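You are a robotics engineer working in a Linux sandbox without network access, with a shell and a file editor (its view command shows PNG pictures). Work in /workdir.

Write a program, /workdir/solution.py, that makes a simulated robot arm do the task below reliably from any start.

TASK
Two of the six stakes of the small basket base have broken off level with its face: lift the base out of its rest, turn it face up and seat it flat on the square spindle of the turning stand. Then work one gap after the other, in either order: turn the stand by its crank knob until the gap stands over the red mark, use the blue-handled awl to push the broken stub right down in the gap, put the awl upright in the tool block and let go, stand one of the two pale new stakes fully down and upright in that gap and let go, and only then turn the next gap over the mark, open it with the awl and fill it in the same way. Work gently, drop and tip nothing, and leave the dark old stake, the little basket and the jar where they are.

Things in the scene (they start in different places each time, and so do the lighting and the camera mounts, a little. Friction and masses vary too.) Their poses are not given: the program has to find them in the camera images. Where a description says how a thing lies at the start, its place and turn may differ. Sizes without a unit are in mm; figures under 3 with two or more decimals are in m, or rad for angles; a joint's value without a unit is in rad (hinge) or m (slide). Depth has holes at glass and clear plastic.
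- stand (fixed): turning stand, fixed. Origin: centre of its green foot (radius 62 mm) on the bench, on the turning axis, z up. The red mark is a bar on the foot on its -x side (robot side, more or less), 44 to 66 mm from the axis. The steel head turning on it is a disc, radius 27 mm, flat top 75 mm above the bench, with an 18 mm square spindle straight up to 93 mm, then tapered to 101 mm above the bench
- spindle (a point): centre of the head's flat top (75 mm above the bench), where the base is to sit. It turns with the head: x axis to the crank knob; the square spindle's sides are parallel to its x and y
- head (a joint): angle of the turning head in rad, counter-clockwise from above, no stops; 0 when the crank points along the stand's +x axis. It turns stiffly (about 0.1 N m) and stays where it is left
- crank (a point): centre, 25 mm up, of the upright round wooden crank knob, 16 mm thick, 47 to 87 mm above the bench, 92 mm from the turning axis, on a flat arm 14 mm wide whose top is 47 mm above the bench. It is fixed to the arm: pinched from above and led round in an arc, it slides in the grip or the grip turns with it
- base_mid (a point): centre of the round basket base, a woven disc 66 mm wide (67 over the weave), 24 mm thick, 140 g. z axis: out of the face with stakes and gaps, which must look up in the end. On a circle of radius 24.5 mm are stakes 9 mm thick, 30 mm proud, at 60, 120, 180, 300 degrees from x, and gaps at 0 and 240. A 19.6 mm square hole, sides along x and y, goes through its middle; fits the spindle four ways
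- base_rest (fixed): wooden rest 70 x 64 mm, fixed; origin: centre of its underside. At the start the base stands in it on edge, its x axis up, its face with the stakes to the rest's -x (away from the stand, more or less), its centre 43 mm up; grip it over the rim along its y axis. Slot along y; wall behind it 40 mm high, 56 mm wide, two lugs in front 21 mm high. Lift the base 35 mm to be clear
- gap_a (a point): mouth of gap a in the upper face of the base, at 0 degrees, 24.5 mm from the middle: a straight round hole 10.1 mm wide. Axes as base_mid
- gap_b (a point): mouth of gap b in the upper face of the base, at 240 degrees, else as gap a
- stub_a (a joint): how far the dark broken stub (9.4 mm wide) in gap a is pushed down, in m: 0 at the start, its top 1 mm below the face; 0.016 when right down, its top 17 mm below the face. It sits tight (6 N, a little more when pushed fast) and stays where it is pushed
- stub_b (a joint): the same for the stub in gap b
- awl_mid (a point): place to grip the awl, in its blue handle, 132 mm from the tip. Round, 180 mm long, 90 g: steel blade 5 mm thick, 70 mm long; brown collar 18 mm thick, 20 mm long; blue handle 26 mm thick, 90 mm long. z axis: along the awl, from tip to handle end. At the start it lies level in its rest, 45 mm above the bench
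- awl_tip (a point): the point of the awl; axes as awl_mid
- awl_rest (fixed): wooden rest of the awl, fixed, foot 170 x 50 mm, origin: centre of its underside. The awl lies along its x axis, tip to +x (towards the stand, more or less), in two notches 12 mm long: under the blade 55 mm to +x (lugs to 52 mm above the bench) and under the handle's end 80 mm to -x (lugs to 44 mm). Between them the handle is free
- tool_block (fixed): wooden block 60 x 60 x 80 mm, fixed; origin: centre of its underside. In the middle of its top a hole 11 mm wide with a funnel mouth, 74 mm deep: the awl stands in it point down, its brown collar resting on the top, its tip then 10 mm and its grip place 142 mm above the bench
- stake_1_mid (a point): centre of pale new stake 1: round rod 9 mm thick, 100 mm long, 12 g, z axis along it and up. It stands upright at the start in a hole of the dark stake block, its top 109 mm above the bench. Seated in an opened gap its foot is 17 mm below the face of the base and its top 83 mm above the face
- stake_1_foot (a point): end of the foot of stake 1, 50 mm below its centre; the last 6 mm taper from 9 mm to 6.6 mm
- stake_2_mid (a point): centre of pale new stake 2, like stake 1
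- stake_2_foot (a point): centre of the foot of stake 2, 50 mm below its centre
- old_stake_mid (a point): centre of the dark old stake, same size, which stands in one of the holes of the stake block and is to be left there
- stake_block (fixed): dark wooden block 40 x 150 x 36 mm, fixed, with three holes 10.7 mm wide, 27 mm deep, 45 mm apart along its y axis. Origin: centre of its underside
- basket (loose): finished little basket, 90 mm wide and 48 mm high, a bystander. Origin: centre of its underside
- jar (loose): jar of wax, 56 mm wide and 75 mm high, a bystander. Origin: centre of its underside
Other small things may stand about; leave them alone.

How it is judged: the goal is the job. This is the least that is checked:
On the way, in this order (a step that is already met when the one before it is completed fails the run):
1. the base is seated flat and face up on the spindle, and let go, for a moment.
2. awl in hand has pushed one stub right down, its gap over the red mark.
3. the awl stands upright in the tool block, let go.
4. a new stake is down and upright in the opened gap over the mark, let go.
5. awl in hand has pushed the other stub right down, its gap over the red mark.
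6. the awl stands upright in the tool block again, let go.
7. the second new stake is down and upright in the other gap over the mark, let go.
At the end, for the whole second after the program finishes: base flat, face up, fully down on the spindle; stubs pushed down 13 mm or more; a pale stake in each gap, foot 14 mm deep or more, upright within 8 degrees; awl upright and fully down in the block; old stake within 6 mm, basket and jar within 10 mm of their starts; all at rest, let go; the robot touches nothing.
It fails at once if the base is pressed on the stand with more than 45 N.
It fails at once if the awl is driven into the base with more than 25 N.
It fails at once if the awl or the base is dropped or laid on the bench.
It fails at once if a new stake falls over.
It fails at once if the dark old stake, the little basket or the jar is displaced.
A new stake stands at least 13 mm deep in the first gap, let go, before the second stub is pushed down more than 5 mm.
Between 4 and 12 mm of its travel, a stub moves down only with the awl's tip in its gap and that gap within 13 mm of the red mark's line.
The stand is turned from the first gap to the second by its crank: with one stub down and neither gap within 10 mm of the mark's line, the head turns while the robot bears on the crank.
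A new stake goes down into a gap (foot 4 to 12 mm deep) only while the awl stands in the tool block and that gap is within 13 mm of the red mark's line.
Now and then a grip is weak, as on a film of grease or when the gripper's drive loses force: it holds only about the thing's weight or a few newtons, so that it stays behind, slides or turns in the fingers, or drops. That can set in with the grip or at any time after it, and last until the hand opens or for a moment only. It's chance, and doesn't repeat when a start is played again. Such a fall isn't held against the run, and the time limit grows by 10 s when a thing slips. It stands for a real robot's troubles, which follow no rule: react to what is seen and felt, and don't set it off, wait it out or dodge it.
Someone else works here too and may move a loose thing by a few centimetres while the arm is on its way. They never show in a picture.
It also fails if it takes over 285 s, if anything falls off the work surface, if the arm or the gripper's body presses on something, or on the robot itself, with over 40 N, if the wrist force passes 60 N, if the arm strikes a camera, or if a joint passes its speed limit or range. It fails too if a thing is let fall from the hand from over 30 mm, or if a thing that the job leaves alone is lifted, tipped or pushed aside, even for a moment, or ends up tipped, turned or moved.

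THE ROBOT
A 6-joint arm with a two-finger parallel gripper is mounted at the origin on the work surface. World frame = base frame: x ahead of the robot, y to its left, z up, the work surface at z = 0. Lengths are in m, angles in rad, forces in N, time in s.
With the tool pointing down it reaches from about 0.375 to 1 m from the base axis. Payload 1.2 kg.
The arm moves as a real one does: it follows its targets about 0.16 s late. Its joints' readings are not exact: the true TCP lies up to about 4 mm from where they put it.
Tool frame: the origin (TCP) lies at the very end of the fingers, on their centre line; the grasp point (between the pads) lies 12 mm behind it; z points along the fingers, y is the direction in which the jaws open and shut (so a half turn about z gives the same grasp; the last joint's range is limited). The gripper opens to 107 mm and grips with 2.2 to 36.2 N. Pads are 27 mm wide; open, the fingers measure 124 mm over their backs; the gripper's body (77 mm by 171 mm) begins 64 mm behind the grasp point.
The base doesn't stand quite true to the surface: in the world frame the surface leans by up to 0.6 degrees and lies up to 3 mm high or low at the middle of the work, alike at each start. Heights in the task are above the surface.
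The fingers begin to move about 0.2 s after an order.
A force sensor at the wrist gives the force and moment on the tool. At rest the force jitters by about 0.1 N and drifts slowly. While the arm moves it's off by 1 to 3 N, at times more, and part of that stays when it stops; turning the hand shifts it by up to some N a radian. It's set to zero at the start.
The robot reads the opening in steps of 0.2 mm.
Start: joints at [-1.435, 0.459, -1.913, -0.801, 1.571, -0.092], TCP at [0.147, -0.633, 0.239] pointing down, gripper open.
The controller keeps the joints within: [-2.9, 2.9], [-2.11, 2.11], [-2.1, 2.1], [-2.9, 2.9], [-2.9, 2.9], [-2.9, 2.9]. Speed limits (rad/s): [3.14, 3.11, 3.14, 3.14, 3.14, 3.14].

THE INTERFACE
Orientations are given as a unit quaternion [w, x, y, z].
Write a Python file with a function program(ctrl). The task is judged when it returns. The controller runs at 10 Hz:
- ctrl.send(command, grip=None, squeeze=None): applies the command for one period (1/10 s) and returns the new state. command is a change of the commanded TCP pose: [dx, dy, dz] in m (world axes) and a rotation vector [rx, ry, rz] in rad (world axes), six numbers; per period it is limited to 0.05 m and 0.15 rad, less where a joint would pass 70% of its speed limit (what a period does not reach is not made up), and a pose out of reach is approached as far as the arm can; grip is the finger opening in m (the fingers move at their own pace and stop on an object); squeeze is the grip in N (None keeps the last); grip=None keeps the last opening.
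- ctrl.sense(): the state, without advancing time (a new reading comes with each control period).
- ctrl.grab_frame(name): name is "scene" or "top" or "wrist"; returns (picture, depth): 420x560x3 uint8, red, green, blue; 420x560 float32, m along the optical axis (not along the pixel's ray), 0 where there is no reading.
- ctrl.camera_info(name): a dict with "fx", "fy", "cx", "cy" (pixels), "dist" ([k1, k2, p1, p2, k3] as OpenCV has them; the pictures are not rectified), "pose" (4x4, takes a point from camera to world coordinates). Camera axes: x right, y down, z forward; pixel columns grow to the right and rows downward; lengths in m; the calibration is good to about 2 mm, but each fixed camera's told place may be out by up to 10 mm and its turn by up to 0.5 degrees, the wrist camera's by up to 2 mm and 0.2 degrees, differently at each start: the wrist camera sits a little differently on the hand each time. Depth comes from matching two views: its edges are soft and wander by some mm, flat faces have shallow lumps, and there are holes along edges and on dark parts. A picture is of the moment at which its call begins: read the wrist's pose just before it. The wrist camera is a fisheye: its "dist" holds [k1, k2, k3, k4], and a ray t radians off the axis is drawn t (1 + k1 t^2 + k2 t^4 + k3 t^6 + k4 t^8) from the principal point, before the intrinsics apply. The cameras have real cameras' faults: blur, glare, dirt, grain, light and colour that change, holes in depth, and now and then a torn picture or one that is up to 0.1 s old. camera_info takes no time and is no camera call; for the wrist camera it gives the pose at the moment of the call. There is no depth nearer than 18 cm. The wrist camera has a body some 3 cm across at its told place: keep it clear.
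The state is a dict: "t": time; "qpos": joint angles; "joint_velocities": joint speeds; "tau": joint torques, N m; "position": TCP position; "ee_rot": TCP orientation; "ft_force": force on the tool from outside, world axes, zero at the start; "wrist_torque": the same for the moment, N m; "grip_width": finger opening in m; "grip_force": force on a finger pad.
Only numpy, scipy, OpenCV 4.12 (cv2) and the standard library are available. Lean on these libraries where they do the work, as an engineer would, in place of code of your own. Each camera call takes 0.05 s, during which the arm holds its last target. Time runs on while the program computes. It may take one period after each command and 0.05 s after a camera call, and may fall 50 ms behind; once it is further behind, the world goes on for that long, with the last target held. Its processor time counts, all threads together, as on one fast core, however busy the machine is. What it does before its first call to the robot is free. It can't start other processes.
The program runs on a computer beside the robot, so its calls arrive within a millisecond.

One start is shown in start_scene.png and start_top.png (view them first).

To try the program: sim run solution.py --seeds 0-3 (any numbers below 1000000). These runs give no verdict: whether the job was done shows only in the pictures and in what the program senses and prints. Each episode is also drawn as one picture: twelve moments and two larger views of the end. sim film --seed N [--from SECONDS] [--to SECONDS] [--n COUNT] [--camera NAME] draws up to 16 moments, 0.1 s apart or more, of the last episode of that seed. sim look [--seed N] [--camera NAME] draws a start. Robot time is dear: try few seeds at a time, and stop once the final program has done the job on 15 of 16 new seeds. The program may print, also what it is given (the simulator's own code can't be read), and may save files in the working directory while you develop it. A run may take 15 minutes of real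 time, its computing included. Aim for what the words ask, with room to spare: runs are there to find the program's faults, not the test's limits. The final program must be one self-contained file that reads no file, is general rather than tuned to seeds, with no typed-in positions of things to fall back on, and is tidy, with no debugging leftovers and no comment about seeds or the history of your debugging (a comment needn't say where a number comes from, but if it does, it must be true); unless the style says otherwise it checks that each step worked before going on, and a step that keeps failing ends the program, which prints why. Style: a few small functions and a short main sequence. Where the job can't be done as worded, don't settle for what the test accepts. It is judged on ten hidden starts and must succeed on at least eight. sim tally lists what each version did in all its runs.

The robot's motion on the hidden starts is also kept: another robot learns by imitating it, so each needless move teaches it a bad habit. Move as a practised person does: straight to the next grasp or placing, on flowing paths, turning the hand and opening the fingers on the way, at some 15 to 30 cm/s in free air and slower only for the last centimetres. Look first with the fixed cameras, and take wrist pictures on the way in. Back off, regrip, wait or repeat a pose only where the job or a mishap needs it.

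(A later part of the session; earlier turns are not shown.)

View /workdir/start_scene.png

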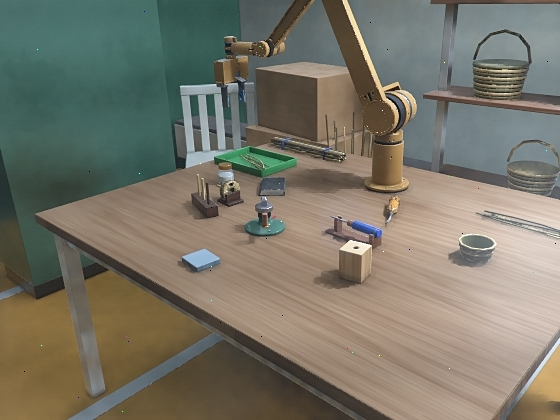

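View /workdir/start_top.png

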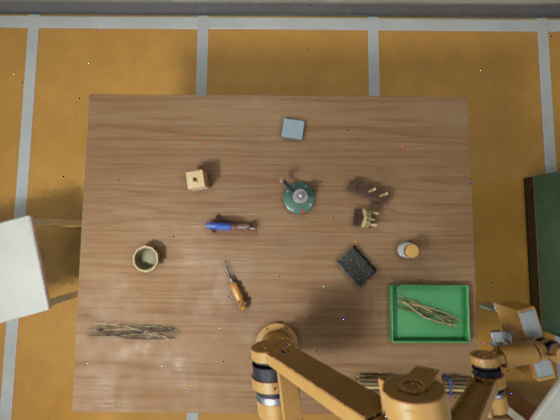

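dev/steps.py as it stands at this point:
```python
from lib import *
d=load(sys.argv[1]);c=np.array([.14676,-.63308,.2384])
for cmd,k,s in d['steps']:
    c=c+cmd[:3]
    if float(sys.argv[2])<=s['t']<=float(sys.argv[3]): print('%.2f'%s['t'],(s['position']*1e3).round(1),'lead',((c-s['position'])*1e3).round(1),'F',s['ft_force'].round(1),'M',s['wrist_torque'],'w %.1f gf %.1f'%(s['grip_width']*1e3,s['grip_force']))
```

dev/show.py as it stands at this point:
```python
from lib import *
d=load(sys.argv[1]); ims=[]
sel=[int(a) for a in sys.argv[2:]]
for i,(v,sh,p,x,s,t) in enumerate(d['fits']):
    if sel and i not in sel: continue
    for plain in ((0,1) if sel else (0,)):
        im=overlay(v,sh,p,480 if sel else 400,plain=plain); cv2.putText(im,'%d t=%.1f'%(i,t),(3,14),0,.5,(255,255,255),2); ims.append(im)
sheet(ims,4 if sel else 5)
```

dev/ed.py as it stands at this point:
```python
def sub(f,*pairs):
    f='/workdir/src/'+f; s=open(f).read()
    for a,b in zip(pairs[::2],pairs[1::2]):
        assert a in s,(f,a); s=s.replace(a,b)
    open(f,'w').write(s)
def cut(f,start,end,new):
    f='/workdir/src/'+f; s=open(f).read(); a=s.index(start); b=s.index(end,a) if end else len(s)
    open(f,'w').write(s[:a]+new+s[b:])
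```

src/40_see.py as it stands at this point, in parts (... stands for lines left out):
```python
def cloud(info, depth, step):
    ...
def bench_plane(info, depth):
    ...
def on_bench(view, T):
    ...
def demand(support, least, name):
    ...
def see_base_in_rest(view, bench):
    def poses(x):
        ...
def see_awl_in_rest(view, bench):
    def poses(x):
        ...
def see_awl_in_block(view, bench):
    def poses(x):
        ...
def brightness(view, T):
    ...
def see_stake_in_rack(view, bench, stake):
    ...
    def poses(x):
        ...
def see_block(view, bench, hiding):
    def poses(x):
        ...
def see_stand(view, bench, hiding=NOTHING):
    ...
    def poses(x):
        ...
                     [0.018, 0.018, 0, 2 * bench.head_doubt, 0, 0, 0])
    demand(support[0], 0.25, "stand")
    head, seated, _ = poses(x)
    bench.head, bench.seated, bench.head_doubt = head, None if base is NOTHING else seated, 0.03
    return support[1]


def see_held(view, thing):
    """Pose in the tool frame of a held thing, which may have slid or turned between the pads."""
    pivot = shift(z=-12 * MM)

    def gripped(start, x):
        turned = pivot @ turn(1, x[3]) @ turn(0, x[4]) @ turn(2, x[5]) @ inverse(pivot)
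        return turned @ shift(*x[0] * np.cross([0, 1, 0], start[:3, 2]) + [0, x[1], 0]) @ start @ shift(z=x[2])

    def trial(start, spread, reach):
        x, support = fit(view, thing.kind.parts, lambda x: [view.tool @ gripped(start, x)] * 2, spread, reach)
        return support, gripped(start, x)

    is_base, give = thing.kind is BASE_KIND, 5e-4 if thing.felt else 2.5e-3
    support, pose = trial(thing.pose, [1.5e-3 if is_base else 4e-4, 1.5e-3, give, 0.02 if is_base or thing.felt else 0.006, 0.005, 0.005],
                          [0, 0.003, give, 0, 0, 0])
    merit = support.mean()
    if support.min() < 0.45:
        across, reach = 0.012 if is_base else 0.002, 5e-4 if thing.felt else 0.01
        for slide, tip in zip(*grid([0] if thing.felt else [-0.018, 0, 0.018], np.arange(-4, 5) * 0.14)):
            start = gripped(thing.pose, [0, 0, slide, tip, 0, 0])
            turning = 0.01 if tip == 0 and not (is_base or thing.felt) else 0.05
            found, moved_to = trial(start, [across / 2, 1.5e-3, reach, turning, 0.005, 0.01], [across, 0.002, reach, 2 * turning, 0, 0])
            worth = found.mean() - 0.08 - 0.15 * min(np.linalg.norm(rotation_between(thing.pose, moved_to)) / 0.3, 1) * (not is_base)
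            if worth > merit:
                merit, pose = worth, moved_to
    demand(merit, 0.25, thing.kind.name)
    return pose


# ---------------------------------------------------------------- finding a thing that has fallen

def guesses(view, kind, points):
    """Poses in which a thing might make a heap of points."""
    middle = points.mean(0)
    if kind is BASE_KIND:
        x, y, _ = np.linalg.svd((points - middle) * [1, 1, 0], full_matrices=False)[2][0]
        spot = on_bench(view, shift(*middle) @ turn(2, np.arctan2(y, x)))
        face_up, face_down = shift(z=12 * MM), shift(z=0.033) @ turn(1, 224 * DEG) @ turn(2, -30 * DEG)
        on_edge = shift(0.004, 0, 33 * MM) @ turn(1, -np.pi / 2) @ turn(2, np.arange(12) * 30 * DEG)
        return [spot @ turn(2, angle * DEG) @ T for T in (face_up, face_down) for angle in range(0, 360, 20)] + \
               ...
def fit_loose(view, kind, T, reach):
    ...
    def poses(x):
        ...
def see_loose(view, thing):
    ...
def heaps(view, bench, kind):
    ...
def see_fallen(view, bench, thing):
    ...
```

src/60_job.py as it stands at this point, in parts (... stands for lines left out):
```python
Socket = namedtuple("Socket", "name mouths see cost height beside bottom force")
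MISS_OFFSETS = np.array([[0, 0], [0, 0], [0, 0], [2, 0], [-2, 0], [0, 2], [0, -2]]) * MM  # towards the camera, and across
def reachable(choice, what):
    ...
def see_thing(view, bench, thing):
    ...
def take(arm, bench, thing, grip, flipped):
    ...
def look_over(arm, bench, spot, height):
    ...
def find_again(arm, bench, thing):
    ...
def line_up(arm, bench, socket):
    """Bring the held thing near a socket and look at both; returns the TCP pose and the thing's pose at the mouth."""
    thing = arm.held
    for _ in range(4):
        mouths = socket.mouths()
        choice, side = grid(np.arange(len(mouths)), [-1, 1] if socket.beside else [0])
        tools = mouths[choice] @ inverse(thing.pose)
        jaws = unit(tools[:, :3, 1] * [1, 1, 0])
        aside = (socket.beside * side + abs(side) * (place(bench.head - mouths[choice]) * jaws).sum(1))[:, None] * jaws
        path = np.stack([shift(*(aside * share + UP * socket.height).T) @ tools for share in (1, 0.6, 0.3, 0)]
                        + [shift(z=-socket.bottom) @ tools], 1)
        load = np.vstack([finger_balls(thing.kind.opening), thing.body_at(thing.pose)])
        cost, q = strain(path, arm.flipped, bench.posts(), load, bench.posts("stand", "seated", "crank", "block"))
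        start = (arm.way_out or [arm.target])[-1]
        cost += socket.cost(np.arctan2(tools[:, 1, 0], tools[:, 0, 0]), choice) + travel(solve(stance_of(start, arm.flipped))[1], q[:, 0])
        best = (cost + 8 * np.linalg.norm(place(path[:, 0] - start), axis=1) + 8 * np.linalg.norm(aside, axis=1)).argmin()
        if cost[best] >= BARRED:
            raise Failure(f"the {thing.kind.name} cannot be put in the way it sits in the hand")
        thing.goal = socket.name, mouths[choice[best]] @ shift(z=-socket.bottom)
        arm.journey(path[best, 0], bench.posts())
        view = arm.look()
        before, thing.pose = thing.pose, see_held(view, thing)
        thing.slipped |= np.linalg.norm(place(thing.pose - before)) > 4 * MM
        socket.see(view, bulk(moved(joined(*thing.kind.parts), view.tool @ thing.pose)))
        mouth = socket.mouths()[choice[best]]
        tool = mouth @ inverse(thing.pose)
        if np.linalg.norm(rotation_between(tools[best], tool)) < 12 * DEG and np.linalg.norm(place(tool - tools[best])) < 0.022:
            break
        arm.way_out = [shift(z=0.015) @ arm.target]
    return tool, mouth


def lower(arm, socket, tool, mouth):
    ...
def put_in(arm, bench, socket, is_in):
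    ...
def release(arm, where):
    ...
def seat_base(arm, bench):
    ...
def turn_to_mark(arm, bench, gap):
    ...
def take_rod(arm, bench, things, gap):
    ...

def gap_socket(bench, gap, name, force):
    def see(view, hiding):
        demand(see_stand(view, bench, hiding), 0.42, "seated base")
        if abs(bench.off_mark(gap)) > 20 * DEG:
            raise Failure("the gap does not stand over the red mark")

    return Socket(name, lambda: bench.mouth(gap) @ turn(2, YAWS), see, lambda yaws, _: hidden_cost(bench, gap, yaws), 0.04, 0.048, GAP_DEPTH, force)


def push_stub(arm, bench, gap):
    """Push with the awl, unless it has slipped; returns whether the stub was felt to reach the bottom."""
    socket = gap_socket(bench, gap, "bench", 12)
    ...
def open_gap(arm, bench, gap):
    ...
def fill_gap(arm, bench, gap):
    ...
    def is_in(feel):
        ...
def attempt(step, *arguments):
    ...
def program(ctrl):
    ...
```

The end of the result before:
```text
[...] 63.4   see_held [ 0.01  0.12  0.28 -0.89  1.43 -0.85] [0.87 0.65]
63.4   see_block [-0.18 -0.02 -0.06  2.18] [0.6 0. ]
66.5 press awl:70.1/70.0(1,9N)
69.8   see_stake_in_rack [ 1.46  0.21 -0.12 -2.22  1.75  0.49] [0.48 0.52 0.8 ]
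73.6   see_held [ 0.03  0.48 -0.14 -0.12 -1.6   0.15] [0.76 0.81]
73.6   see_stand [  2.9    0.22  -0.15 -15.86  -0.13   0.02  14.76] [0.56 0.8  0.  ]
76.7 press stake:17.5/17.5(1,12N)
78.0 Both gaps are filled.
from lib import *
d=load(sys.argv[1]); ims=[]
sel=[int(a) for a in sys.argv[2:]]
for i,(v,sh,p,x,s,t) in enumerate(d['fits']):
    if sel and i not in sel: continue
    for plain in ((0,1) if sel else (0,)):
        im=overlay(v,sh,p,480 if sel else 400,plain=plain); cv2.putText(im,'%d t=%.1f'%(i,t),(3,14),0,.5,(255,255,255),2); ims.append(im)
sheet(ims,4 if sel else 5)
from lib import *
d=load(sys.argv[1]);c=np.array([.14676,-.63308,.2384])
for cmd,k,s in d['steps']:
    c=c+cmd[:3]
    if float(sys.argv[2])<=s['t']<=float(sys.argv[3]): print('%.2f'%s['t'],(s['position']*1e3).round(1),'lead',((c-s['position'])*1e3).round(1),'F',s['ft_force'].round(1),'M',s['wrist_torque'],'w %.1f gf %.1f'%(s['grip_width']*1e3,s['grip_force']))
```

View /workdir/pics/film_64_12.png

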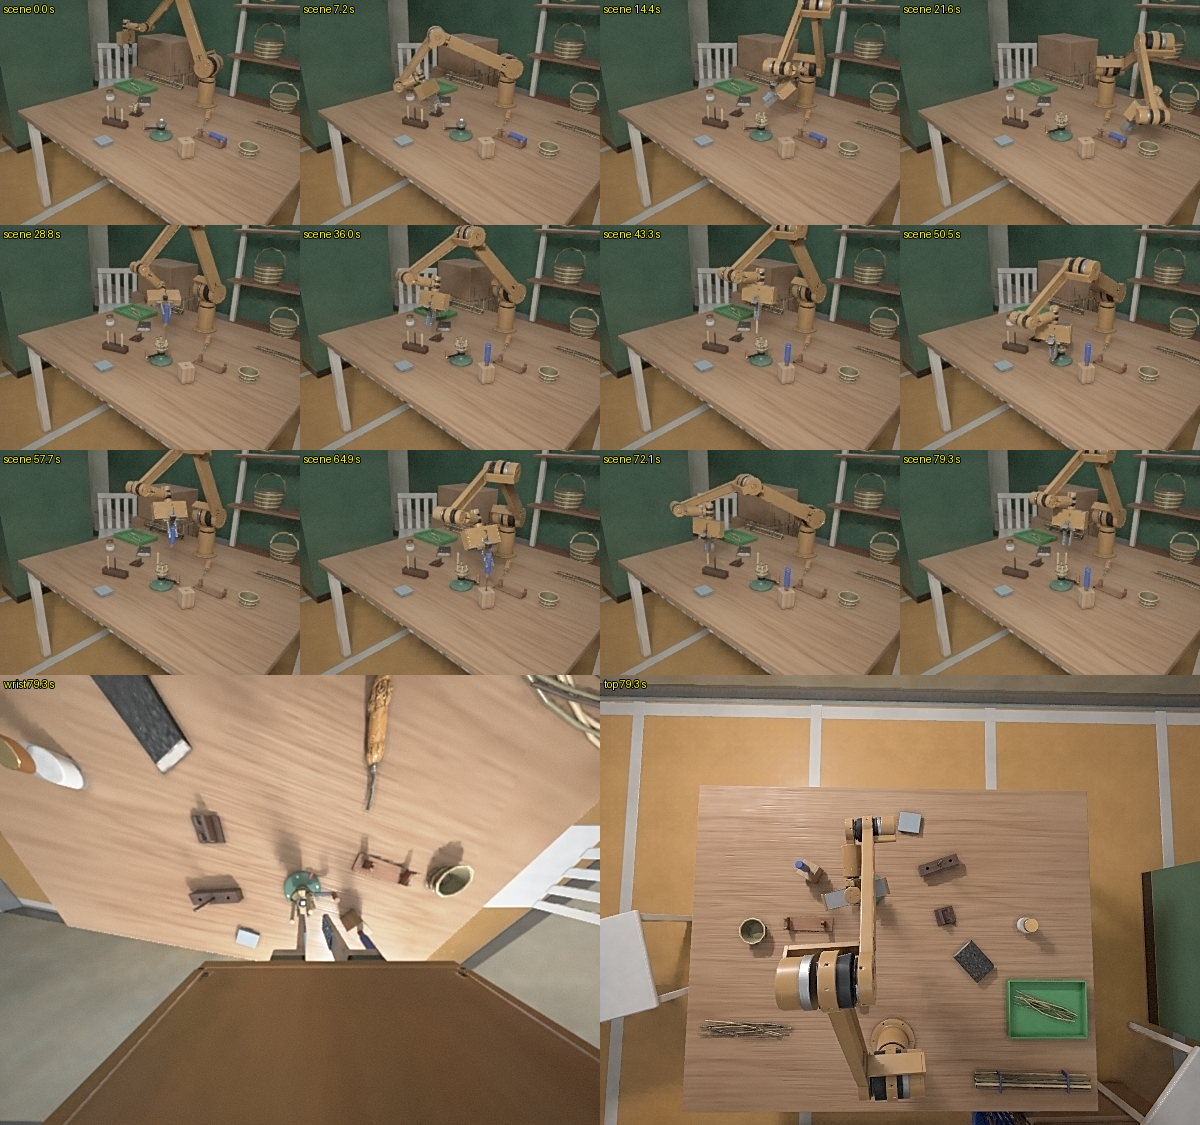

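```bash
cd /workdir && export OMP_NUM_THREADS=1; python dev/steps.py 173386 39 47; cd dev; python show.py 173386 11 12 14 15
```

View /workdir/pics/a.png

```text
39.08 [ 612.9 -217.7   96.2] lead [  2.    0.7 -14.7] F [ 0.1 -1.   0.6] M [-0.03  0.1   0.  ] w 26.1 gf 0.0
39.18 [ 613.8 -217.1   85.9] lead [  1.9   0.3 -10.4] F [ 0.2  1.  -0.1] M [-0.03  0.1  -0.01] w 26.1 gf 0.0
39.28 [ 614.8 -216.8   78.6] lead [ 1.2  0.2 -6.1] F [-0.   0.4  0.5] M [-0.03  0.1   0.  ] w 26.1 gf 0.0
39.38 [ 615.5 -216.7   74.5] lead [ 0.5  0.  -2. ] F [-0.3  0.2 -0. ] M [-0.03  0.1  -0.  ] w 26.1 gf 0.0
39.48 [ 615.8 -216.7   73.1] lead [ 0.2  0.1 -0.6] F [-0.4  0.5  0.1] M [-0.02  0.09 -0.  ] w 26.1 gf 0.0
39.58 [ 616.  -216.8   73. ] lead [-0.   0.1 -0.6] F [-0.4  0.4  0.1] M [-0.03  0.1   0.  ] w 13.1 gf 0.0
39.68 [ 616.1 -216.8   73. ] lead [-0.1  0.2 -0.5] F [-0.9 -0.   0.3] M [-0.1   0.09 -0.01] w 7.8 gf 12.0
39.78 [ 616.1 -216.8   73. ] lead [-0.1  0.2 -0.5] F [-0.4 -0.   0.4] M [-0.1   0.1  -0.02] w 7.8 gf 12.0
39.88 [ 616.1 -216.9   73. ] lead [-0.1  0.2  2.4] F [-0.5  0.1  0.3] M [-0.08  0.1  -0.  ] w 7.8 gf 12.0
39.98 [ 616.  -216.8   73.6] lead [0.1 0.  7.8] F [-0.3 -0.  -0.2] M [-0.19  0.04 -0.02] w 7.8 gf 12.0
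40.08 [ 615.9 -216.7   77.8] lead [ 0.3 -0.1 12.5] F [ 0.6 -0.1 -0.3] M [-0.22  0.01 -0.02] w 7.8 gf 12.0
40.18 [ 616.  -216.8   85.9] lead [ 0.3 -0.2 16.3] F [-0.3  0.1 -0.4] M [-0.13  0.05 -0.01] w 7.8 gf 12.0
40.28 [ 616.1 -216.8   96.8] lead [-1.2  1.1 17.6] F [ 0.5  0.1 -0.3] M [-0.11  0.07 -0.01] w 7.8 gf 12.0
40.38 [ 615.4 -216.2  108.8] lead [-5.5  5.4 18.5] F [-0.3 -0.5 -0.1] M [-0.05  0.08 -0.01] w 7.8 gf 12.0
40.48 [ 611.7 -212.9  121. ] lead [-10.7  10.8  19.8] F [ 0.5  0.3 -0.8] M [-0.05  0.07 -0.01] w 7.8 gf 12.0
40.58 [ 604.3 -205.7  134.2] lead [-15.8  16.   20.8] F [ 0.8  0.4 -0.6] M [-0.05  0.09 -0.02] w 7.8 gf 12.0
40.68 [ 593.8 -195.2  148.3] lead [-20.3  20.3  21.4] F [-0.1  1.1  0.3] M [-0.04  0.08 -0.01] w 7.8 gf 12.0
40.78 [ 580.7 -182.   163.2] lead [-22.   21.8  21.2] F [-1.5  0.2 -0.2] M [-0.04  0.09  0.  ] w 7.8 gf 12.0
40.88 [ 566.6 -167.8  178.4] lead [-19.1  18.7  17.1] F [-1.2  0.6  1.5] M [-0.    0.12  0.  ] w 7.8 gf 12.0
40.98 [ 554.3 -155.4  191.6] lead [-14.2  13.7  11.3] F [-1.1  0.7  1.4] M [0.   0.13 0.  ] w 7.8 gf 12.0
41.08 [ 545.1 -146.3  201. ] lead [-8.7  8.2  5.5] F [-1.   0.7  0.5] M [0.   0.12 0.01] w 7.8 gf 12.0
41.18 [ 539.5 -140.9  206. ] lead [-3.2  2.8  0.5] F [-0.3  0.5  0.3] M [-0.    0.12  0.01] w 7.8 gf 12.0
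41.28 [ 537.4 -138.9  206.9] lead [-1.1  0.9 -0.4] F [-0.8  0.2 -0.1] M [-0.02  0.11  0.  ] w 7.8 gf 12.0
41.38 [ 536.7 -138.6  206.4] lead [-0.3  0.5  0.1] F [-0.5  0.1 -0.1] M [-0.02  0.1  -0.01] w 7.8 gf 12.0
41.97 [ 536.3 -138.1  206.2] lead [-0.4  2.1 -0.4] F [-0.2  0.  -0.2] M [-0.04  0.09 -0.01] w 7.8 gf 12.0
42.07 [ 536.  -136.8  205.6] lead [-1.1  5.  -1.4] F [-0.   0.7  0.1] M [-0.04  0.09 -0.  ] w 7.8 gf 12.0
42.17 [ 535.3 -133.5  204.4] lead [-1.7  8.  -2.6] F [-0.7  0.7 -0.6] M [-0.04  0.09 -0.  ] w 7.8 gf 12.0
42.27 [ 534.2 -128.2  202.5] lead [-2.4 11.  -3.9] F [-0.2  0.5 -0.5] M [-0.06  0.11 -0.01] w 7.8 gf 12.0
42.37 [ 532.7 -120.9  200. ] lead [-2.6 12.1 -4.5] F [-0.4 -0.2  0. ] M [-0.04  0.13 -0.01] w 7.8 gf 12.0
42.47 [ 531.  -112.8  197.2] lead [-2.7 12.4 -4.9] F [ 0.6  0.5 -0.8] M [-0.04  0.12 -0.01] w 7.8 gf 12.0
42.57 [ 529.1 -104.7  194.4] lead [-2.4 11.8 -5.8] F [-0.5 -2.5  6.9] M [-0.43 -0.12 -0.07] w 7.8 gf 12.0
42.67 [527.9 -97.1 191.4] lead [-2.3  9.6 -8.1] F [-1.1 -1.  -0.2] M [-0.03  0.18  0.  ] w 7.8 gf 12.0
42.77 [526.2 -90.6 186.6] lead [ -1.4   6.5 -10. ] F [-1.1  0.3  0.2] M [-0.03  0.18 -0.  ] w 7.8 gf 12.0
42.87 [525.3 -86.2 180.8] lead [ -0.8   3.4 -10.2] F [-1.   1.   0.1] M [-0.03  0.2  -0.  ] w 7.8 gf 12.0
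42.97 [524.9 -84.  175.1] lead [-0.4  1.2 -9. ] F [-1.2  0.4  0.1] M [-0.03  0.21  0.01] w 7.8 gf 12.0
43.07 [524.6 -83.2 169.5] lead [-0.2  0.5 -5.7] F [-1.2  0.7  0.7] M [-0.05  0.21  0.  ] w 7.8 gf 12.0
43.17 [524.5 -83.1 165.2] lead [-0.2  0.4 -9. ] F [-0.7 -0.1 -0. ] M [-0.05  0.17 -0.  ] w 7.8 gf 12.0
43.27 [524.3 -82.8 162.7] lead [  0.    0.2 -11.1] F [-3.5 -1.5 23.8] M [-0.06 -0.39 -0.04] w 7.8 gf 12.0
43.37 [524.5 -82.8 158.6] lead [-0.3  0.2 -6.2] F [-3.6 -1.6 22. ] M [-0.07 -0.38 -0.05] w 7.8 gf 12.0
43.47 [524.3 -82.8 156.9] lead [ 0.   0.1 -1.3] F [-3.4 -2.1 25.6] M [-0.13 -0.53 -0.07] w 7.8 gf 12.0
43.57 [524.3 -82.8 157.1] lead [0.  0.  1.6] F [-2.5 -1.6 16.2] M [-0.17 -0.26 -0.07] w 7.8 gf 12.0
43.67 [524.4 -82.9 157.6] lead [0.  0.  4.3] F [-0.9 -0.2  2.2] M [-0.09  0.08 -0.01] w 7.8 gf 12.0
43.77 [524.  -82.7 159.2] lead [ 0.5 -0.2  5.9] F [-0.9 -0.1 -0.4] M [-0.05  0.21  0.  ] w 7.8 gf 12.0
43.87 [524.2 -82.8 162.3] lead [ 0.3 -0.1  2.8] F [-1.   0.1 -0.2] M [-0.06  0.2  -0.01] w 7.8 gf 12.0
43.97 [524.4 -82.9 164.3] lead [-0.7  0.1  0.8] F [-0.7  0.1 -0.4] M [-0.05  0.18  0.  ] w 7.8 gf 12.0
44.07 [524.4 -82.8 165. ] lead [-1.4  0.3  0.1] F [-0.5  0.3 -0.3] M [-0.06  0.18 -0.01] w 7.8 gf 12.0
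44.17 [523.5 -82.5 165.2] lead [-1.3  0.2 -0. ] F [-0.7 -0.  -0.1] M [-0.05  0.2   0.  ] w 7.8 gf 12.0
44.27 [522.6 -82.3 165.2] lead [-1.2  0.2 -0.1] F [-0.7  0.5 -0. ] M [-0.05  0.19 -0.  ] w 7.8 gf 12.0
44.37 [521.8 -82.2 165.2] lead [-1.2  0.3 -0.1] F [-0.8  0.2 -0. ] M [-0.05  0.2   0.01] w 7.8 gf 12.0
44.47 [521.  -82.1 165.2] lead [-1.2  0.3 -0.1] F [-0.6  0.2 -0.1] M [-0.05  0.2  -0.01] w 7.8 gf 12.0
44.57 [520.3 -82.  165.3] lead [-0.5  0.2 -0.1] F [-1.  0.  0.] M [-0.05  0.2  -0.01] w 7.8 gf 12.0
44.67 [520.  -81.9 165.3] lead [-0.1  0.1 -0.2] F [-0.4  0.1 -0.3] M [-0.05  0.2   0.01] w 7.8 gf 12.0
44.77 [520.  -81.9 165.3] lead [ 0.3  0.  -0.2] F [-0.4  0.2 -0.2] M [-0.06  0.19 -0.  ] w 7.8 gf 12.0
44.87 [519.9 -81.9 165.3] lead [ 1.1 -0.1 -0.2] F [-0.7 -0.1 -0.2] M [-0.04  0.2  -0.01] w 7.8 gf 12.0
44.97 [520.7 -82.1 165.6] lead [ 1.5 -0.2 -0.5] F [-0.4  0.2 -0.1] M [-0.05  0.2   0.  ] w 7.8 gf 12.0
45.07 [521.7 -82.5 165.8] lead [ 1.6 -0.1 -0.7] F [-0.4  0.3 -0.1] M [-0.05  0.2  -0.  ] w 7.8 gf 12.0
45.17 [522.8 -82.9 165.5] lead [ 1.3  0.1 -0.5] F [-0.9  0.4 -0.3] M [-0.05  0.19 -0.01] w 7.8 gf 12.0
45.27 [523.6 -83.2 165.3] lead [ 0.9  0.3 -0.2] F [-0.8  0.  -0.3] M [-0.06  0.2   0.  ] w 7.8 gf 12.0
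45.37 [524.2 -83.2 165.3] lead [0.4 0.3 3. ] F [-0.6 -0.   0.1] M [-0.05  0.19  0.01] w 7.8 gf 12.0
45.47 [524.2 -83.1 166.7] lead [0.4 0.2 8.2] F [-0.5  0.4 -0. ] M [-0.05  0.19 -0.  ] w 7.8 gf 12.0
45.57 [524.2 -83.  171.7] lead [ 0.1  1.1 16.6] F [-0.1 -0.1 -0.3] M [-0.06  0.21  0.  ] w 7.8 gf 12.0
45.67 [524.1 -82.2 182.5] lead [-0.9  4.3 25.4] F [-0.1  0.4 -0.8] M [-0.07  0.21 -0.  ] w 7.8 gf 12.0
45.77 [523.7 -79.5 198.7] lead [-2.6  9.5 21.1] F [-1.4 -0.8  0.1] M [-0.07  0.19 -0.  ] w 7.8 gf 12.0
45.87 [522.4 -73.5 213.4] lead [-3.8 12.7  8.3] F [-0.4  0.3  0.1] M [-0.05  0.2  -0.  ] w 7.8 gf 12.0
45.97 [520.6 -65.2 220.3] lead [-4.3 12.6 -3.7] F [-0.6  0.5  0.2] M [-0.04  0.17 -0.01] w 7.8 gf 12.0
46.07 [517.9 -56.7 218.5] lead [ -3.    9.3 -13. ] F [0.  0.7 0.9] M [-0.03  0.19 -0.  ] w 7.8 gf 12.0
46.17 [516.  -50.4 211. ] lead [ -1.4   4.1 -12.4] F [0.5 0.3 0.3] M [-0.03  0.22 -0.  ] w 7.8 gf 12.0
46.27 [514.9 -47.3 202.9] lead [-0.3  1.1 -4.3] F [-0.4  0.2 -0. ] M [-0.04  0.2   0.  ] w 7.8 gf 12.0
46.37 [514.5 -46.6 199.1] lead [ 0.1  0.3 -0.5] F [-0.7  0.4 -0. ] M [-0.05  0.22 -0.01] w 7.8 gf 12.0
46.73 [514.6 -46.7 198.3] lead [ 0.4 -1.7  0.2] F [-0.4  0.1 -0.2] M [-0.04  0.21  0.01] w 7.8 gf 12.0
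46.83 [514.6 -47.6 199.2] lead [ 1.1 -5.2 -0.6] F [-1.1  0.2 -0.5] M [-0.04  0.2   0.  ] w 7.8 gf 12.0
46.93 [515.4 -50.9 199.5] lead [ 1.5 -8.4 -1. ] F [-0.8  0.3  0. ] M [-0.04  0.19 -0.  ] w 7.8 gf 12.0
```

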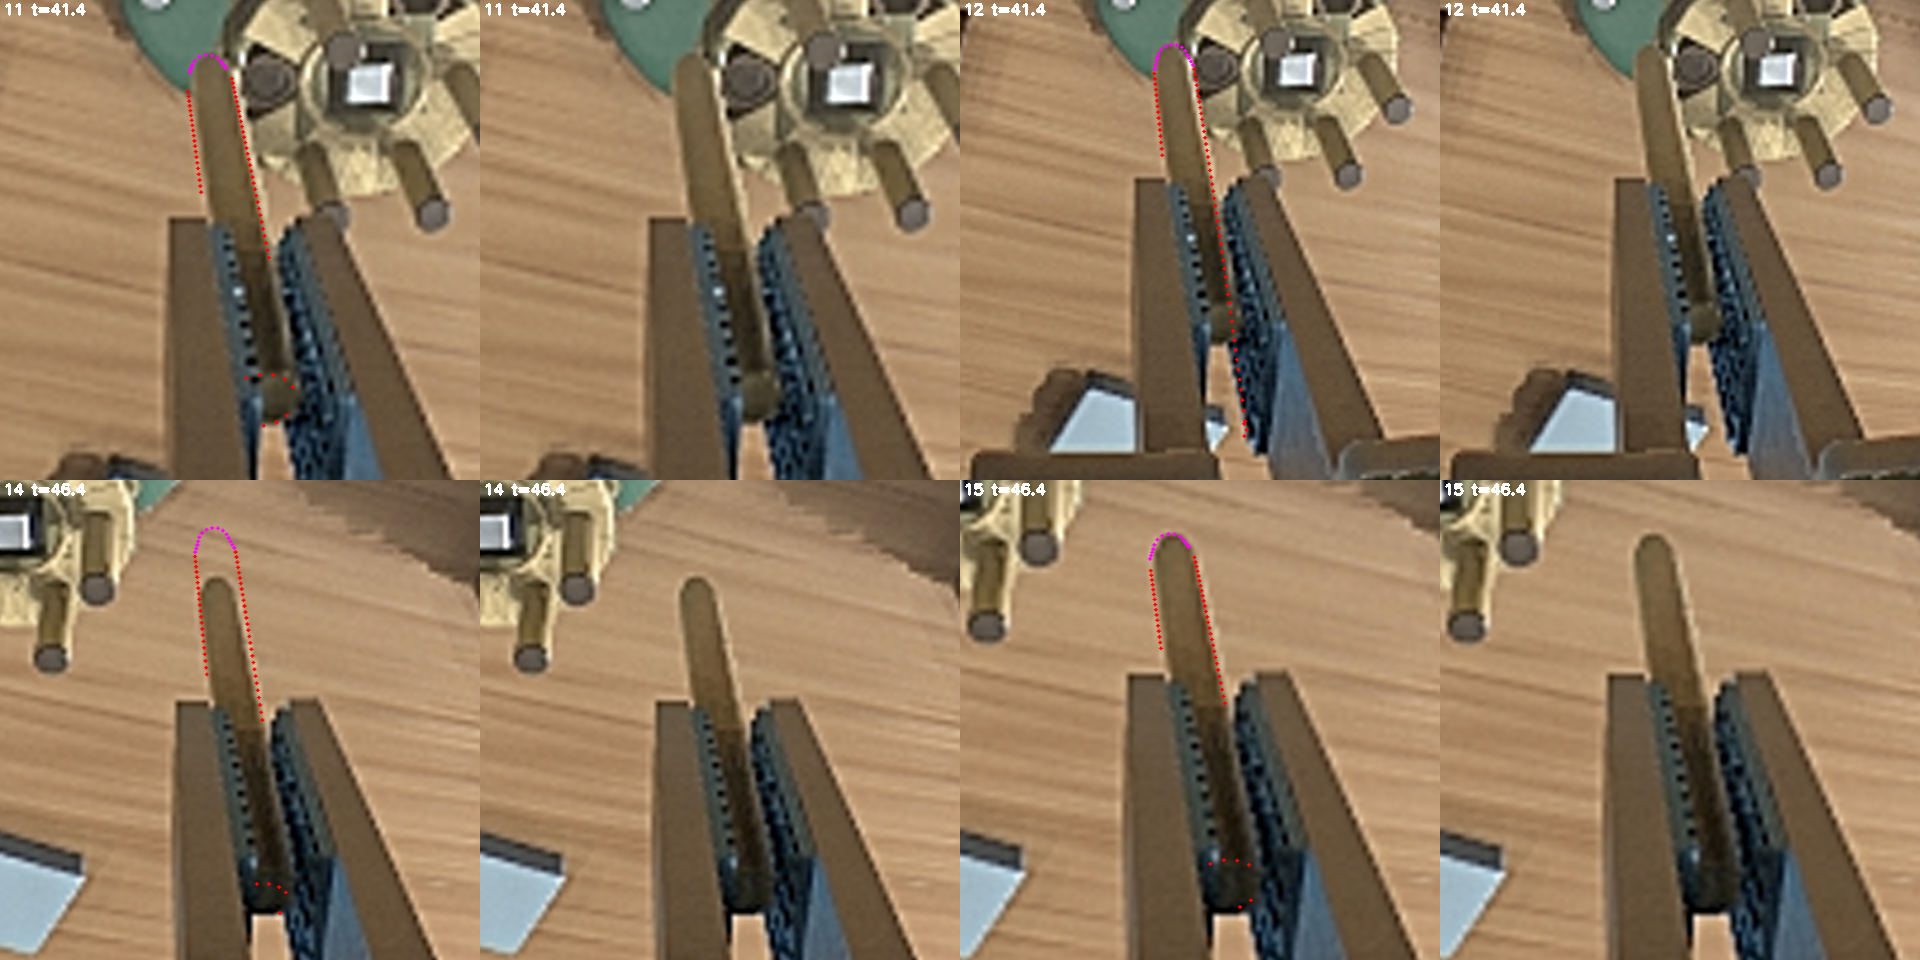

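```bash
cd /workdir/dev && cat t_held.py lib.py
```

```text
# replay see_held with synthetic prior errors: does it find its way back, and does it stay put when nothing slipped?
from lib import *
rng=np.random.default_rng(0); R={}
for f in sorted(glob.glob('data/L*.pkl')):
    d=load(f[6:12]); seen=set()
    for name,t,a,v in d['calls']:
        if name!='see_held': continue
        th=rekind(a)[0]; key=(th.kind.name,round(th.home[1][0,3],3),th.home[0])
        if key in seen: continue
        seen.add(key); v=live(v); p0=th.pose; t0=time.process_time(); n=[0]; ref=see_held(v,th); dt=time.process_time()-t0
        line='%s %.0f %-5s lean %2.0f  %s rot %4.1f %.2fs |'%(f[6:12],t,th.kind.name[-5:],np.degrees(np.arccos(-p0[2,2])),(inverse(p0)@ref)[:3,3].round(4)*1e3,np.degrees(np.linalg.norm(rotation_between(p0,ref))),dt)
        for sl,ro in ((.003,0),(.006,0),(.012,0),(.02,0),(-.01,0),(0,.06),(.005,-.12),(.008,.3)):
            th.pose=shift(z=-.012)@turn(1,ro)@shift(z=.012)@p0@shift(z=sl)
            try: e=(inverse(ref)@see_held(v,th))[:3,3]*1e3; line+=' %4.1f/%5.1f'%(np.hypot(*e[:2]),e[2])
            except Unseen: line+=' unseen'
        print(line)
import pickle,time,glob,sys
exec(''.join(open(f).read() for f in sorted(glob.glob('/workdir/src/*.py'))))
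np.set_printoptions(precision=2,suppress=True,linewidth=200)
def overlay(view,shapes,poses,size=480,pad=10,plain=False):
    ed=visible_edges(view,shapes,poses); pts=[project(view.info,apply(T,e[:,:3])) for e,T in zip(ed,poses)]
    a=np.vstack(pts+[project(view.info,place(poses[0])[None])]) if sum(map(len,pts))<5 else np.vstack(pts); c=(a.min(0)+a.max(0))/2; r=max((a.max(0)-a.min(0)).max()/2+pad,20); s=size/2/r
    M=np.array([[s,0,size/2-s*c[0]],[0,s,size/2-s*c[1]]]); im=cv2.warpAffine(view.picture.clip(0,255).astype(np.uint8),M,(size,size),flags=cv2.INTER_CUBIC)[...,::-1].copy()
    if not plain:
      for k,p in enumerate(pts):
        for q in p@M[:,:2].T+M[:,2]: cv2.circle(im,tuple((q*16).astype(int)),20,[(0,0,255),(255,0,255),(255,255,0),(0,255,0)][k%4],-1,cv2.LINE_AA,4)
    return im
def sheet(ims,n,path='/workdir/pics/a.png'):
    ims=list(ims)+[np.zeros_like(ims[0])]*(-len(ims)%n)
    cv2.imwrite(path,np.vstack([np.hstack(ims[i:i+n]) for i in range(0,len(ims),n)]))
class _U(pickle.Unpickler):
    def persistent_load(s,p): return globals()[p[1]]
def load(tag): return _U(open('/workdir/data/L%s.pkl'%tag,'rb')).load()
def live(v):
    p=v.picture.astype(np.float32); return v._replace(picture=p,depth=v.depth.astype(np.float32),edginess=edginess(p))
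def rekind(a):
    for o in a:
        for t in ([o] if isinstance(o,Thing) else [o.base,o.awl,*o.stakes] if isinstance(o,Bench) else []):
            t.kind={k.name:k for k in (BASE_KIND,AWL_KIND,STAKE_KIND)}[t.kind.name]
    return a
```

```bash
cd /workdir/dev && python - <<'E'
from ed import *
cut('40_see.py','def see_held(','# ---------------------------------------------------------------- finding a thing that has fallen','''def see_held(view, thing):
    """Pose in the tool frame of a held thing, which may have slid or turned between the pads."""
    pivot, is_base = shift(z=-12 * MM), thing.kind is BASE_KIND

    def gripped(start, x):
        turned = pivot @ turn(1, x[3]) @ turn(0, x[4]) @ turn(2, x[5]) @ inverse(pivot)
        return turned @ shift(*x[0] * np.cross([0, 1, 0], start[:3, 2]) + [0, x[1], 0]) @ start @ shift(z=x[2])

    def trial(start, spread, reach):
        x, support = fit(view, thing.kind.parts, lambda x: [view.tool @ gripped(start, x)] * 2, spread, reach)
        return support, gripped(start, x)

    give, turning = 5e-4 if thing.felt else 2.5e-3, 0.02 if is_base or thing.felt else 0.006
    support, unmoved = trial(thing.pose, [1.5e-3 if is_base else 4e-4, 1.5e-3, give, turning, 0.005, 0.005],
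                             [0, 0.003, give, 0, 0, 0])
    merit, pose = support.mean(), unmoved
    if support.min() < 0.45:
        across, reach = 0.012 if is_base else 0.002, 5e-4 if thing.felt else 0.01
        slides = [0] if thing.felt else [-0.018, 0] if thing.kind is STAKE_KIND else [-0.018, 0, 0.018]
        for slide, tip in zip(*grid(slides, np.arange(-4, 5) * 0.14)):
            turning = 0.01 if tip == 0 and not (is_base or thing.felt) else 0.05
            found, slipped = trial(gripped(thing.pose, [0, 0, slide, tip, 0, 0]),
                                   [across / 2, 1.5e-3, reach, turning, 0.005, 0.01], [across, 0.002, reach, 2 * turning, 0, 0])
            worth = found.mean() - 0.08
            if not is_base:  # a rod more likely slides than turns, and hardly so that its end stays on the same pixel
                ends = project(view.info, place(view.tool @ np.array([unmoved, slipped])))
                worth -= 0.5 * min(np.linalg.norm(rotation_between(thing.pose, slipped)), 0.3)
                worth -= np.linalg.norm(ends[1] - ends[0]) < 2.5 and np.linalg.norm(place(slipped - unmoved)) > 5 * MM
            if worth > merit:
                merit, pose = worth, slipped
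    demand(merit, 0.25, thing.kind.name)
    return pose


''')
sub('60_job.py','0.04, 0.048, GAP_DEPTH','0.04, 0.054, GAP_DEPTH',
'''        thing.slipped |= np.linalg.norm(place(thing.pose - before)) > 4 * MM
''','''        slip = np.linalg.norm(place(thing.pose - before))
        thing.slipped |= slip > 4 * MM
''',
'''        if np.linalg.norm(rotation_between(tools[best], tool)) < 12 * DEG and np.linalg.norm(place(tool - tools[best])) < 0.022:
            break
''','''        if np.linalg.norm(rotation_between(tools[best], tool)) < 12 * DEG and (slip < 8 * MM or thing.kind is BASE_KIND):
            break
''')
E
cd ..; export OMP_NUM_THREADS=1; PYTHONPATH=dev python dev/t_held.py 2>&1 | tail -70
```

```text
Traceback (most recent call last):
  File "/workdir/dev/t_held.py", line 2, in <module>
    from lib import *
  File "/workdir/dev/lib.py", line 2, in <module>
    exec(''.join(open(f).read() for f in sorted(glob.glob('/workdir/src/*.py'))))
    ~~~~^^^^^^^^^^^^^^^^^^^^^^^^^^^^^^^^^^^^^^^^^^^^^^^^^^^^^^^^^^^^^^^^^^^^^^^^^
  File "<string>", line 13, in <module>
ModuleNotFoundError: No module named 'cv2'
```

```bash
cd /workdir; export OMP_NUM_THREADS=1; python dev/t_held.py 2>&1 | tail -70
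```

```text
056923 10 base  lean 75  [ 0.4 -0.6 -0.7] rot  0.3 0.01s |  0.1/  0.0  0.1/ -0.0  0.1/ -0.0  0.2/ -0.0  0.1/ -0.0  0.2/ -0.0  1.5/  4.4  0.1/ -0.0
056923 28 awl   lean 50  [-0.2 -0.2 -0.6] rot  0.1 0.01s |  0.0/  0.1  0.4/  3.3  0.0/  0.0  0.7/ -0.1  0.8/ -0.1  0.3/ -0.0  0.2/ -0.1  0.6/ -0.1
056923 43 stake lean  0  [-0.3  0.3 -0.5] rot  0.0 0.20s |  0.1/  1.6  0.1/  4.3  1.2/ 12.9  0.1/ 20.7  0.1/ -9.7  4.3/ 10.4  9.6/  5.2  0.3/  0.7
056923 61 awl   lean 15  [0.  0.5 0.2] rot  0.1 0.01s |  0.1/  0.1  0.2/  0.7  0.1/ -0.1  0.2/  0.1  0.2/  0.3  0.1/  0.2  0.2/ -0.2  0.1/ -0.3
056923 77 stake lean  7  [ 0.6  0.5 -0.1] rot  0.1 0.01s |  0.1/  0.4  0.1/ -0.0  0.1/  0.2  0.0/ 19.1  0.1/  0.0  5.8/ 11.9 10.3/  4.1  0.3/  0.3
173386 9 base  lean 70  [ 0.4 -1.6 -0.6] rot  0.4 0.01s |  0.1/  0.0  0.3/  4.9  0.6/ -0.1  0.6/ -0.1  0.5/ -0.0  1.3/ -1.4  0.8/  3.5  0.5/ -0.1
173386 27 awl   lean 50  [-0.3 -1.8  0.6] rot  0.3 0.01s |  0.2/  0.2  0.7/  3.2  0.4/ -0.2  0.8/ -0.2  0.8/ -0.2  7.8/  1.6  0.4/ -0.2  0.4/ -0.3
173386 41 stake lean  7  [-0.1  0.3  0.8] rot  0.0 0.21s |  0.1/  0.3  0.1/  4.4  9.6/ 19.2  0.0/ 19.9 10.4/-19.1  5.2/ -0.7  9.6/  3.3  9.1/ 17.8
173386 63 awl   lean 30  [1.4 1.1 0.2] rot  0.1 0.38s |  0.0/  0.2  0.7/  0.2  0.7/  0.3  0.7/  0.2  0.7/  0.2  0.7/  0.2  1.3/  0.0  2.7/ -0.1
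224507 8 base  lean 45  [ 0.6 -1.6  0.4] rot  0.3 0.02s |  0.0/  0.0  0.0/  3.6  0.0/  0.0  0.0/  0.0  0.5/ -7.7  0.1/ -0.5  1.8/  1.5  0.1/  0.0
224507 23 awl   lean 50  [ 0.3 -1.4 -0.3] rot  0.2 0.01s |  0.0/  0.0  0.1/ -0.0  0.1/  0.1  0.1/  0.0  0.2/  0.1  7.3/  0.9  0.3/ -0.0  0.1/  0.0
224507 38 stake lean 22  [-1.2 -0.7  0.1] rot  0.0 0.01s |  0.1/  0.4  0.6/ -1.1  0.5/ -1.0  0.1/ 19.1  0.6/ -1.1  4.2/  5.1  9.7/  3.1  1.4/ -0.8
224507 53 awl   lean  0  [-0.2 -1.2  0.2] rot  0.2 0.01s |  0.1/  0.3  0.7/  3.1  2.8/  6.8  0.1/ -0.3  0.9/ -7.5  8.0/ -0.5  0.0/ -0.6  0.0/ -0.5
224507 68 stake lean 22  [-0.3 -1.5  0.9] rot  0.1 0.01s |  0.2/  0.6  0.5/  2.8  0.7/  0.0  0.3/ 18.6  0.5/ -0.5  1.9/ -2.0 10.8/-14.2  4.7/ -6.0
405936 10 base  lean 55  [0.  0.2 0.8] rot  0.6 0.01s |  0.1/  0.0  0.6/  0.6  1.2/ -0.2  0.4/ -0.0  0.4/ -0.0  0.3/ -1.2  1.4/  0.7  1.0/ -0.1
405936 25 awl   lean 70  [ 0.2  0.2 -0.6] rot  0.2 0.01s |  0.0/  0.1  0.2/  0.0  0.2/  0.0  0.2/  0.0  0.2/  0.0  7.5/  0.7  0.6/  0.1  0.6/  0.1
405936 41 stake lean  7  [-0.  -0.  -0.5] rot  0.0 0.01s |  0.3/  1.6  0.6/ -2.2  0.1/ -0.3  0.7/  0.2  0.2/ -0.4  5.2/ -0.1  0.1/  0.1  4.1/  8.6
405936 56 awl   lean 30  [-0.5  0.3  0.5] rot  0.2 0.01s |  0.0/  0.1  0.1/  0.2  0.8/ -0.1  0.4/  0.3  0.4/  0.3  0.5/  0.2  0.5/  0.1  0.9/ -0.1
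405936 73 stake lean  7  [-0.1 -0.  -0. ] rot  0.0 0.01s |  0.1/  0.6  0.1/  0.2  0.2/  0.4  0.1/  0.1  0.0/ -0.2  5.6/ 11.8  0.2/  0.2  0.2/  0.2
436655 10 base  lean 60  [-10.9  -0.8   1.7] rot  3.4 0.45s | 11.1/  1.4  0.0/ -0.0  0.0/  0.0  0.5/  0.1  0.0/ -0.0  0.0/ -0.0  0.0/ -0.0  0.4/  0.0
436655 25 awl   lean 65  [ 0.1 -1.2 -0.3] rot  0.1 0.01s |  0.0/  0.1  0.3/  0.1  0.3/  0.1  0.3/  0.1  0.3/  0.1  7.3/  0.8  0.5/  0.1  0.6/  0.1
436655 43 stake lean  7  [-0.1  0.8  0.2] rot  0.1 0.01s |  0.2/  0.2  0.1/ -0.4  0.0/ 10.5  0.0/ 19.7  0.0/ -0.2  4.3/  6.7  9.6/  4.5  0.5/  0.3
436655 58 awl   lean 30  [-0.4  0.  -0.3] rot  0.2 0.01s |  0.0/  0.3  0.3/  0.2  0.2/  0.1  0.2/  0.1  0.3/  0.2  7.4/  2.5  0.8/  0.1  1.1/  0.4
436655 74 stake lean  7  [-0.1  0.6 -0.1] rot  0.1 0.01s |  0.2/  0.8  0.0/ -0.1  0.4/ -1.1  0.1/ -0.2  0.3/ -0.6  0.6/ -1.0  0.6/ -1.4  0.0/  0.1
682869 8 base  lean 45  [-1.1 -1.8 -0.5] rot  0.6 0.46s |  1.0/  1.6  5.0/  3.8  5.1/  1.8  2.6/  1.3  5.2/  3.8  1.8/  1.2  5.0/  3.8  4.6/  1.7
682869 26 awl   lean 50  [ 0.4 -1.3 -0.6] rot  0.1 0.01s |  0.0/  0.9  0.2/  3.1  0.9/  0.4  1.2/  0.6  1.2/  0.7  7.0/  1.0  1.7/  0.8  2.1/  0.9
682869 42 stake lean  7  [-0.2 -1.4  0.4] rot  0.1 0.01s |  0.1/  0.3  0.4/  0.5  0.4/  0.6  0.3/  0.4  0.2/  0.2  5.1/-10.9  9.8/  3.4  5.8/-13.0
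682869 56 awl   lean  0  [ 1.2  1.4 -3.3] rot  0.1 0.01s |  0.6/ -1.4  1.4/  2.7  0.6/ -1.3  0.4/ -1.6  0.6/ -1.3  0.5/ -1.3  0.4/ -1.8  0.4/ -1.6
682869 70 awl   lean  0  [0.3 0.2 2. ] rot  0.5 0.01s |  0.1/  0.4  0.1/  0.8  3.0/  6.8  0.2/  0.6  4.4/ -0.3  0.4/  2.7  0.3/  0.8  0.0/  1.4
682869 96 stake lean  0  [1.4 0.5 1. ] rot  0.0 0.01s |  0.1/  0.7  0.3/  2.6  0.5/  1.1  0.3/  0.7  0.2/  0.3  4.0/ 10.4  2.6/ -8.6  4.2/ 10.6
877125 10 base  lean 45  [-2.  -0.4  1.1] rot  0.5 0.01s |  0.1/  0.0  1.1/  2.2  1.0/ -0.0  5.4/ -1.1  5.0/ -1.1  1.3/  0.1  0.9/  1.7  5.3/ -1.1
877125 26 awl   lean 70  [-0.1 -0.7 -0.2] rot  0.1 0.01s |  0.0/  0.1  0.0/ -0.1  0.0/ -0.1  0.1/ -0.1  0.0/ -0.1  7.6/  0.7 14.8/  0.7  0.0/ -0.1
877125 43 stake lean  8  [-0.1 -0.5 -0.7] rot  0.1 0.01s |  0.3/  1.9  0.4/ -0.6  0.4/ -0.4  0.1/ 21.3  0.4/ -0.5  4.1/  7.9  9.4/  5.2  8.2/-17.8
877125 87 awl   lean 15  [ 0.1  0.  -0.4] rot  0.3 0.01s |  0.2/  0.7  0.2/ -0.8  0.1/  0.2  0.3/  0.3  0.3/ -0.6  0.3/ -0.4  0.3/ -0.6  0.1/ -0.1
877125 103 stake lean 15  [-0.  -0.4 -0.4] rot  0.1 0.01s |  0.2/  1.0  0.3/  3.3  0.8/  0.1  0.1/ -0.1  0.2/ -0.3  0.7/ -0.1  0.2/ -0.0  3.1/  6.6
983200 8 base  lean 35  [ 0.4 -1.9  1.4] rot  0.4 0.01s |  0.4/ -0.3  0.2/  0.2  0.6/  0.3  0.6/  0.2  0.7/  0.2  0.3/ -0.3  1.0/  1.4  0.6/  0.2
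983200 23 awl   lean 50  [ 0.3 -0.4  0.3] rot  0.2 0.01s |  0.0/  0.1  0.2/  4.1  0.6/  0.1  0.6/  0.1  0.5/  0.1  7.3/  0.0  0.9/  0.1  0.4/ -0.1
983200 38 stake lean 15  [-0.7 -1.2  0.2] rot  0.0 0.01s |  0.1/  0.4  0.1/  0.1  0.1/ 11.5  0.0/  0.1  0.6/ -0.2  0.2/  0.0 13.6/-24.2  4.0/  6.2
983200 54 awl   lean 30  [-0.1 -1.6  0.5] rot  0.2 0.01s |  0.2/  0.4  0.2/  0.6  0.2/  0.2  0.2/  0.2  1.0/  0.7  1.0/  0.5  1.2/  0.6  1.2/  0.6
983200 69 stake lean  7  [-0.2 -1.6  0.5] rot  0.1 0.01s |  0.1/  0.3  0.0/  3.5  0.3/  0.3  0.4/  0.5  0.3/  0.3  5.0/  7.9  9.8/  4.2  4.4/  8.2
```

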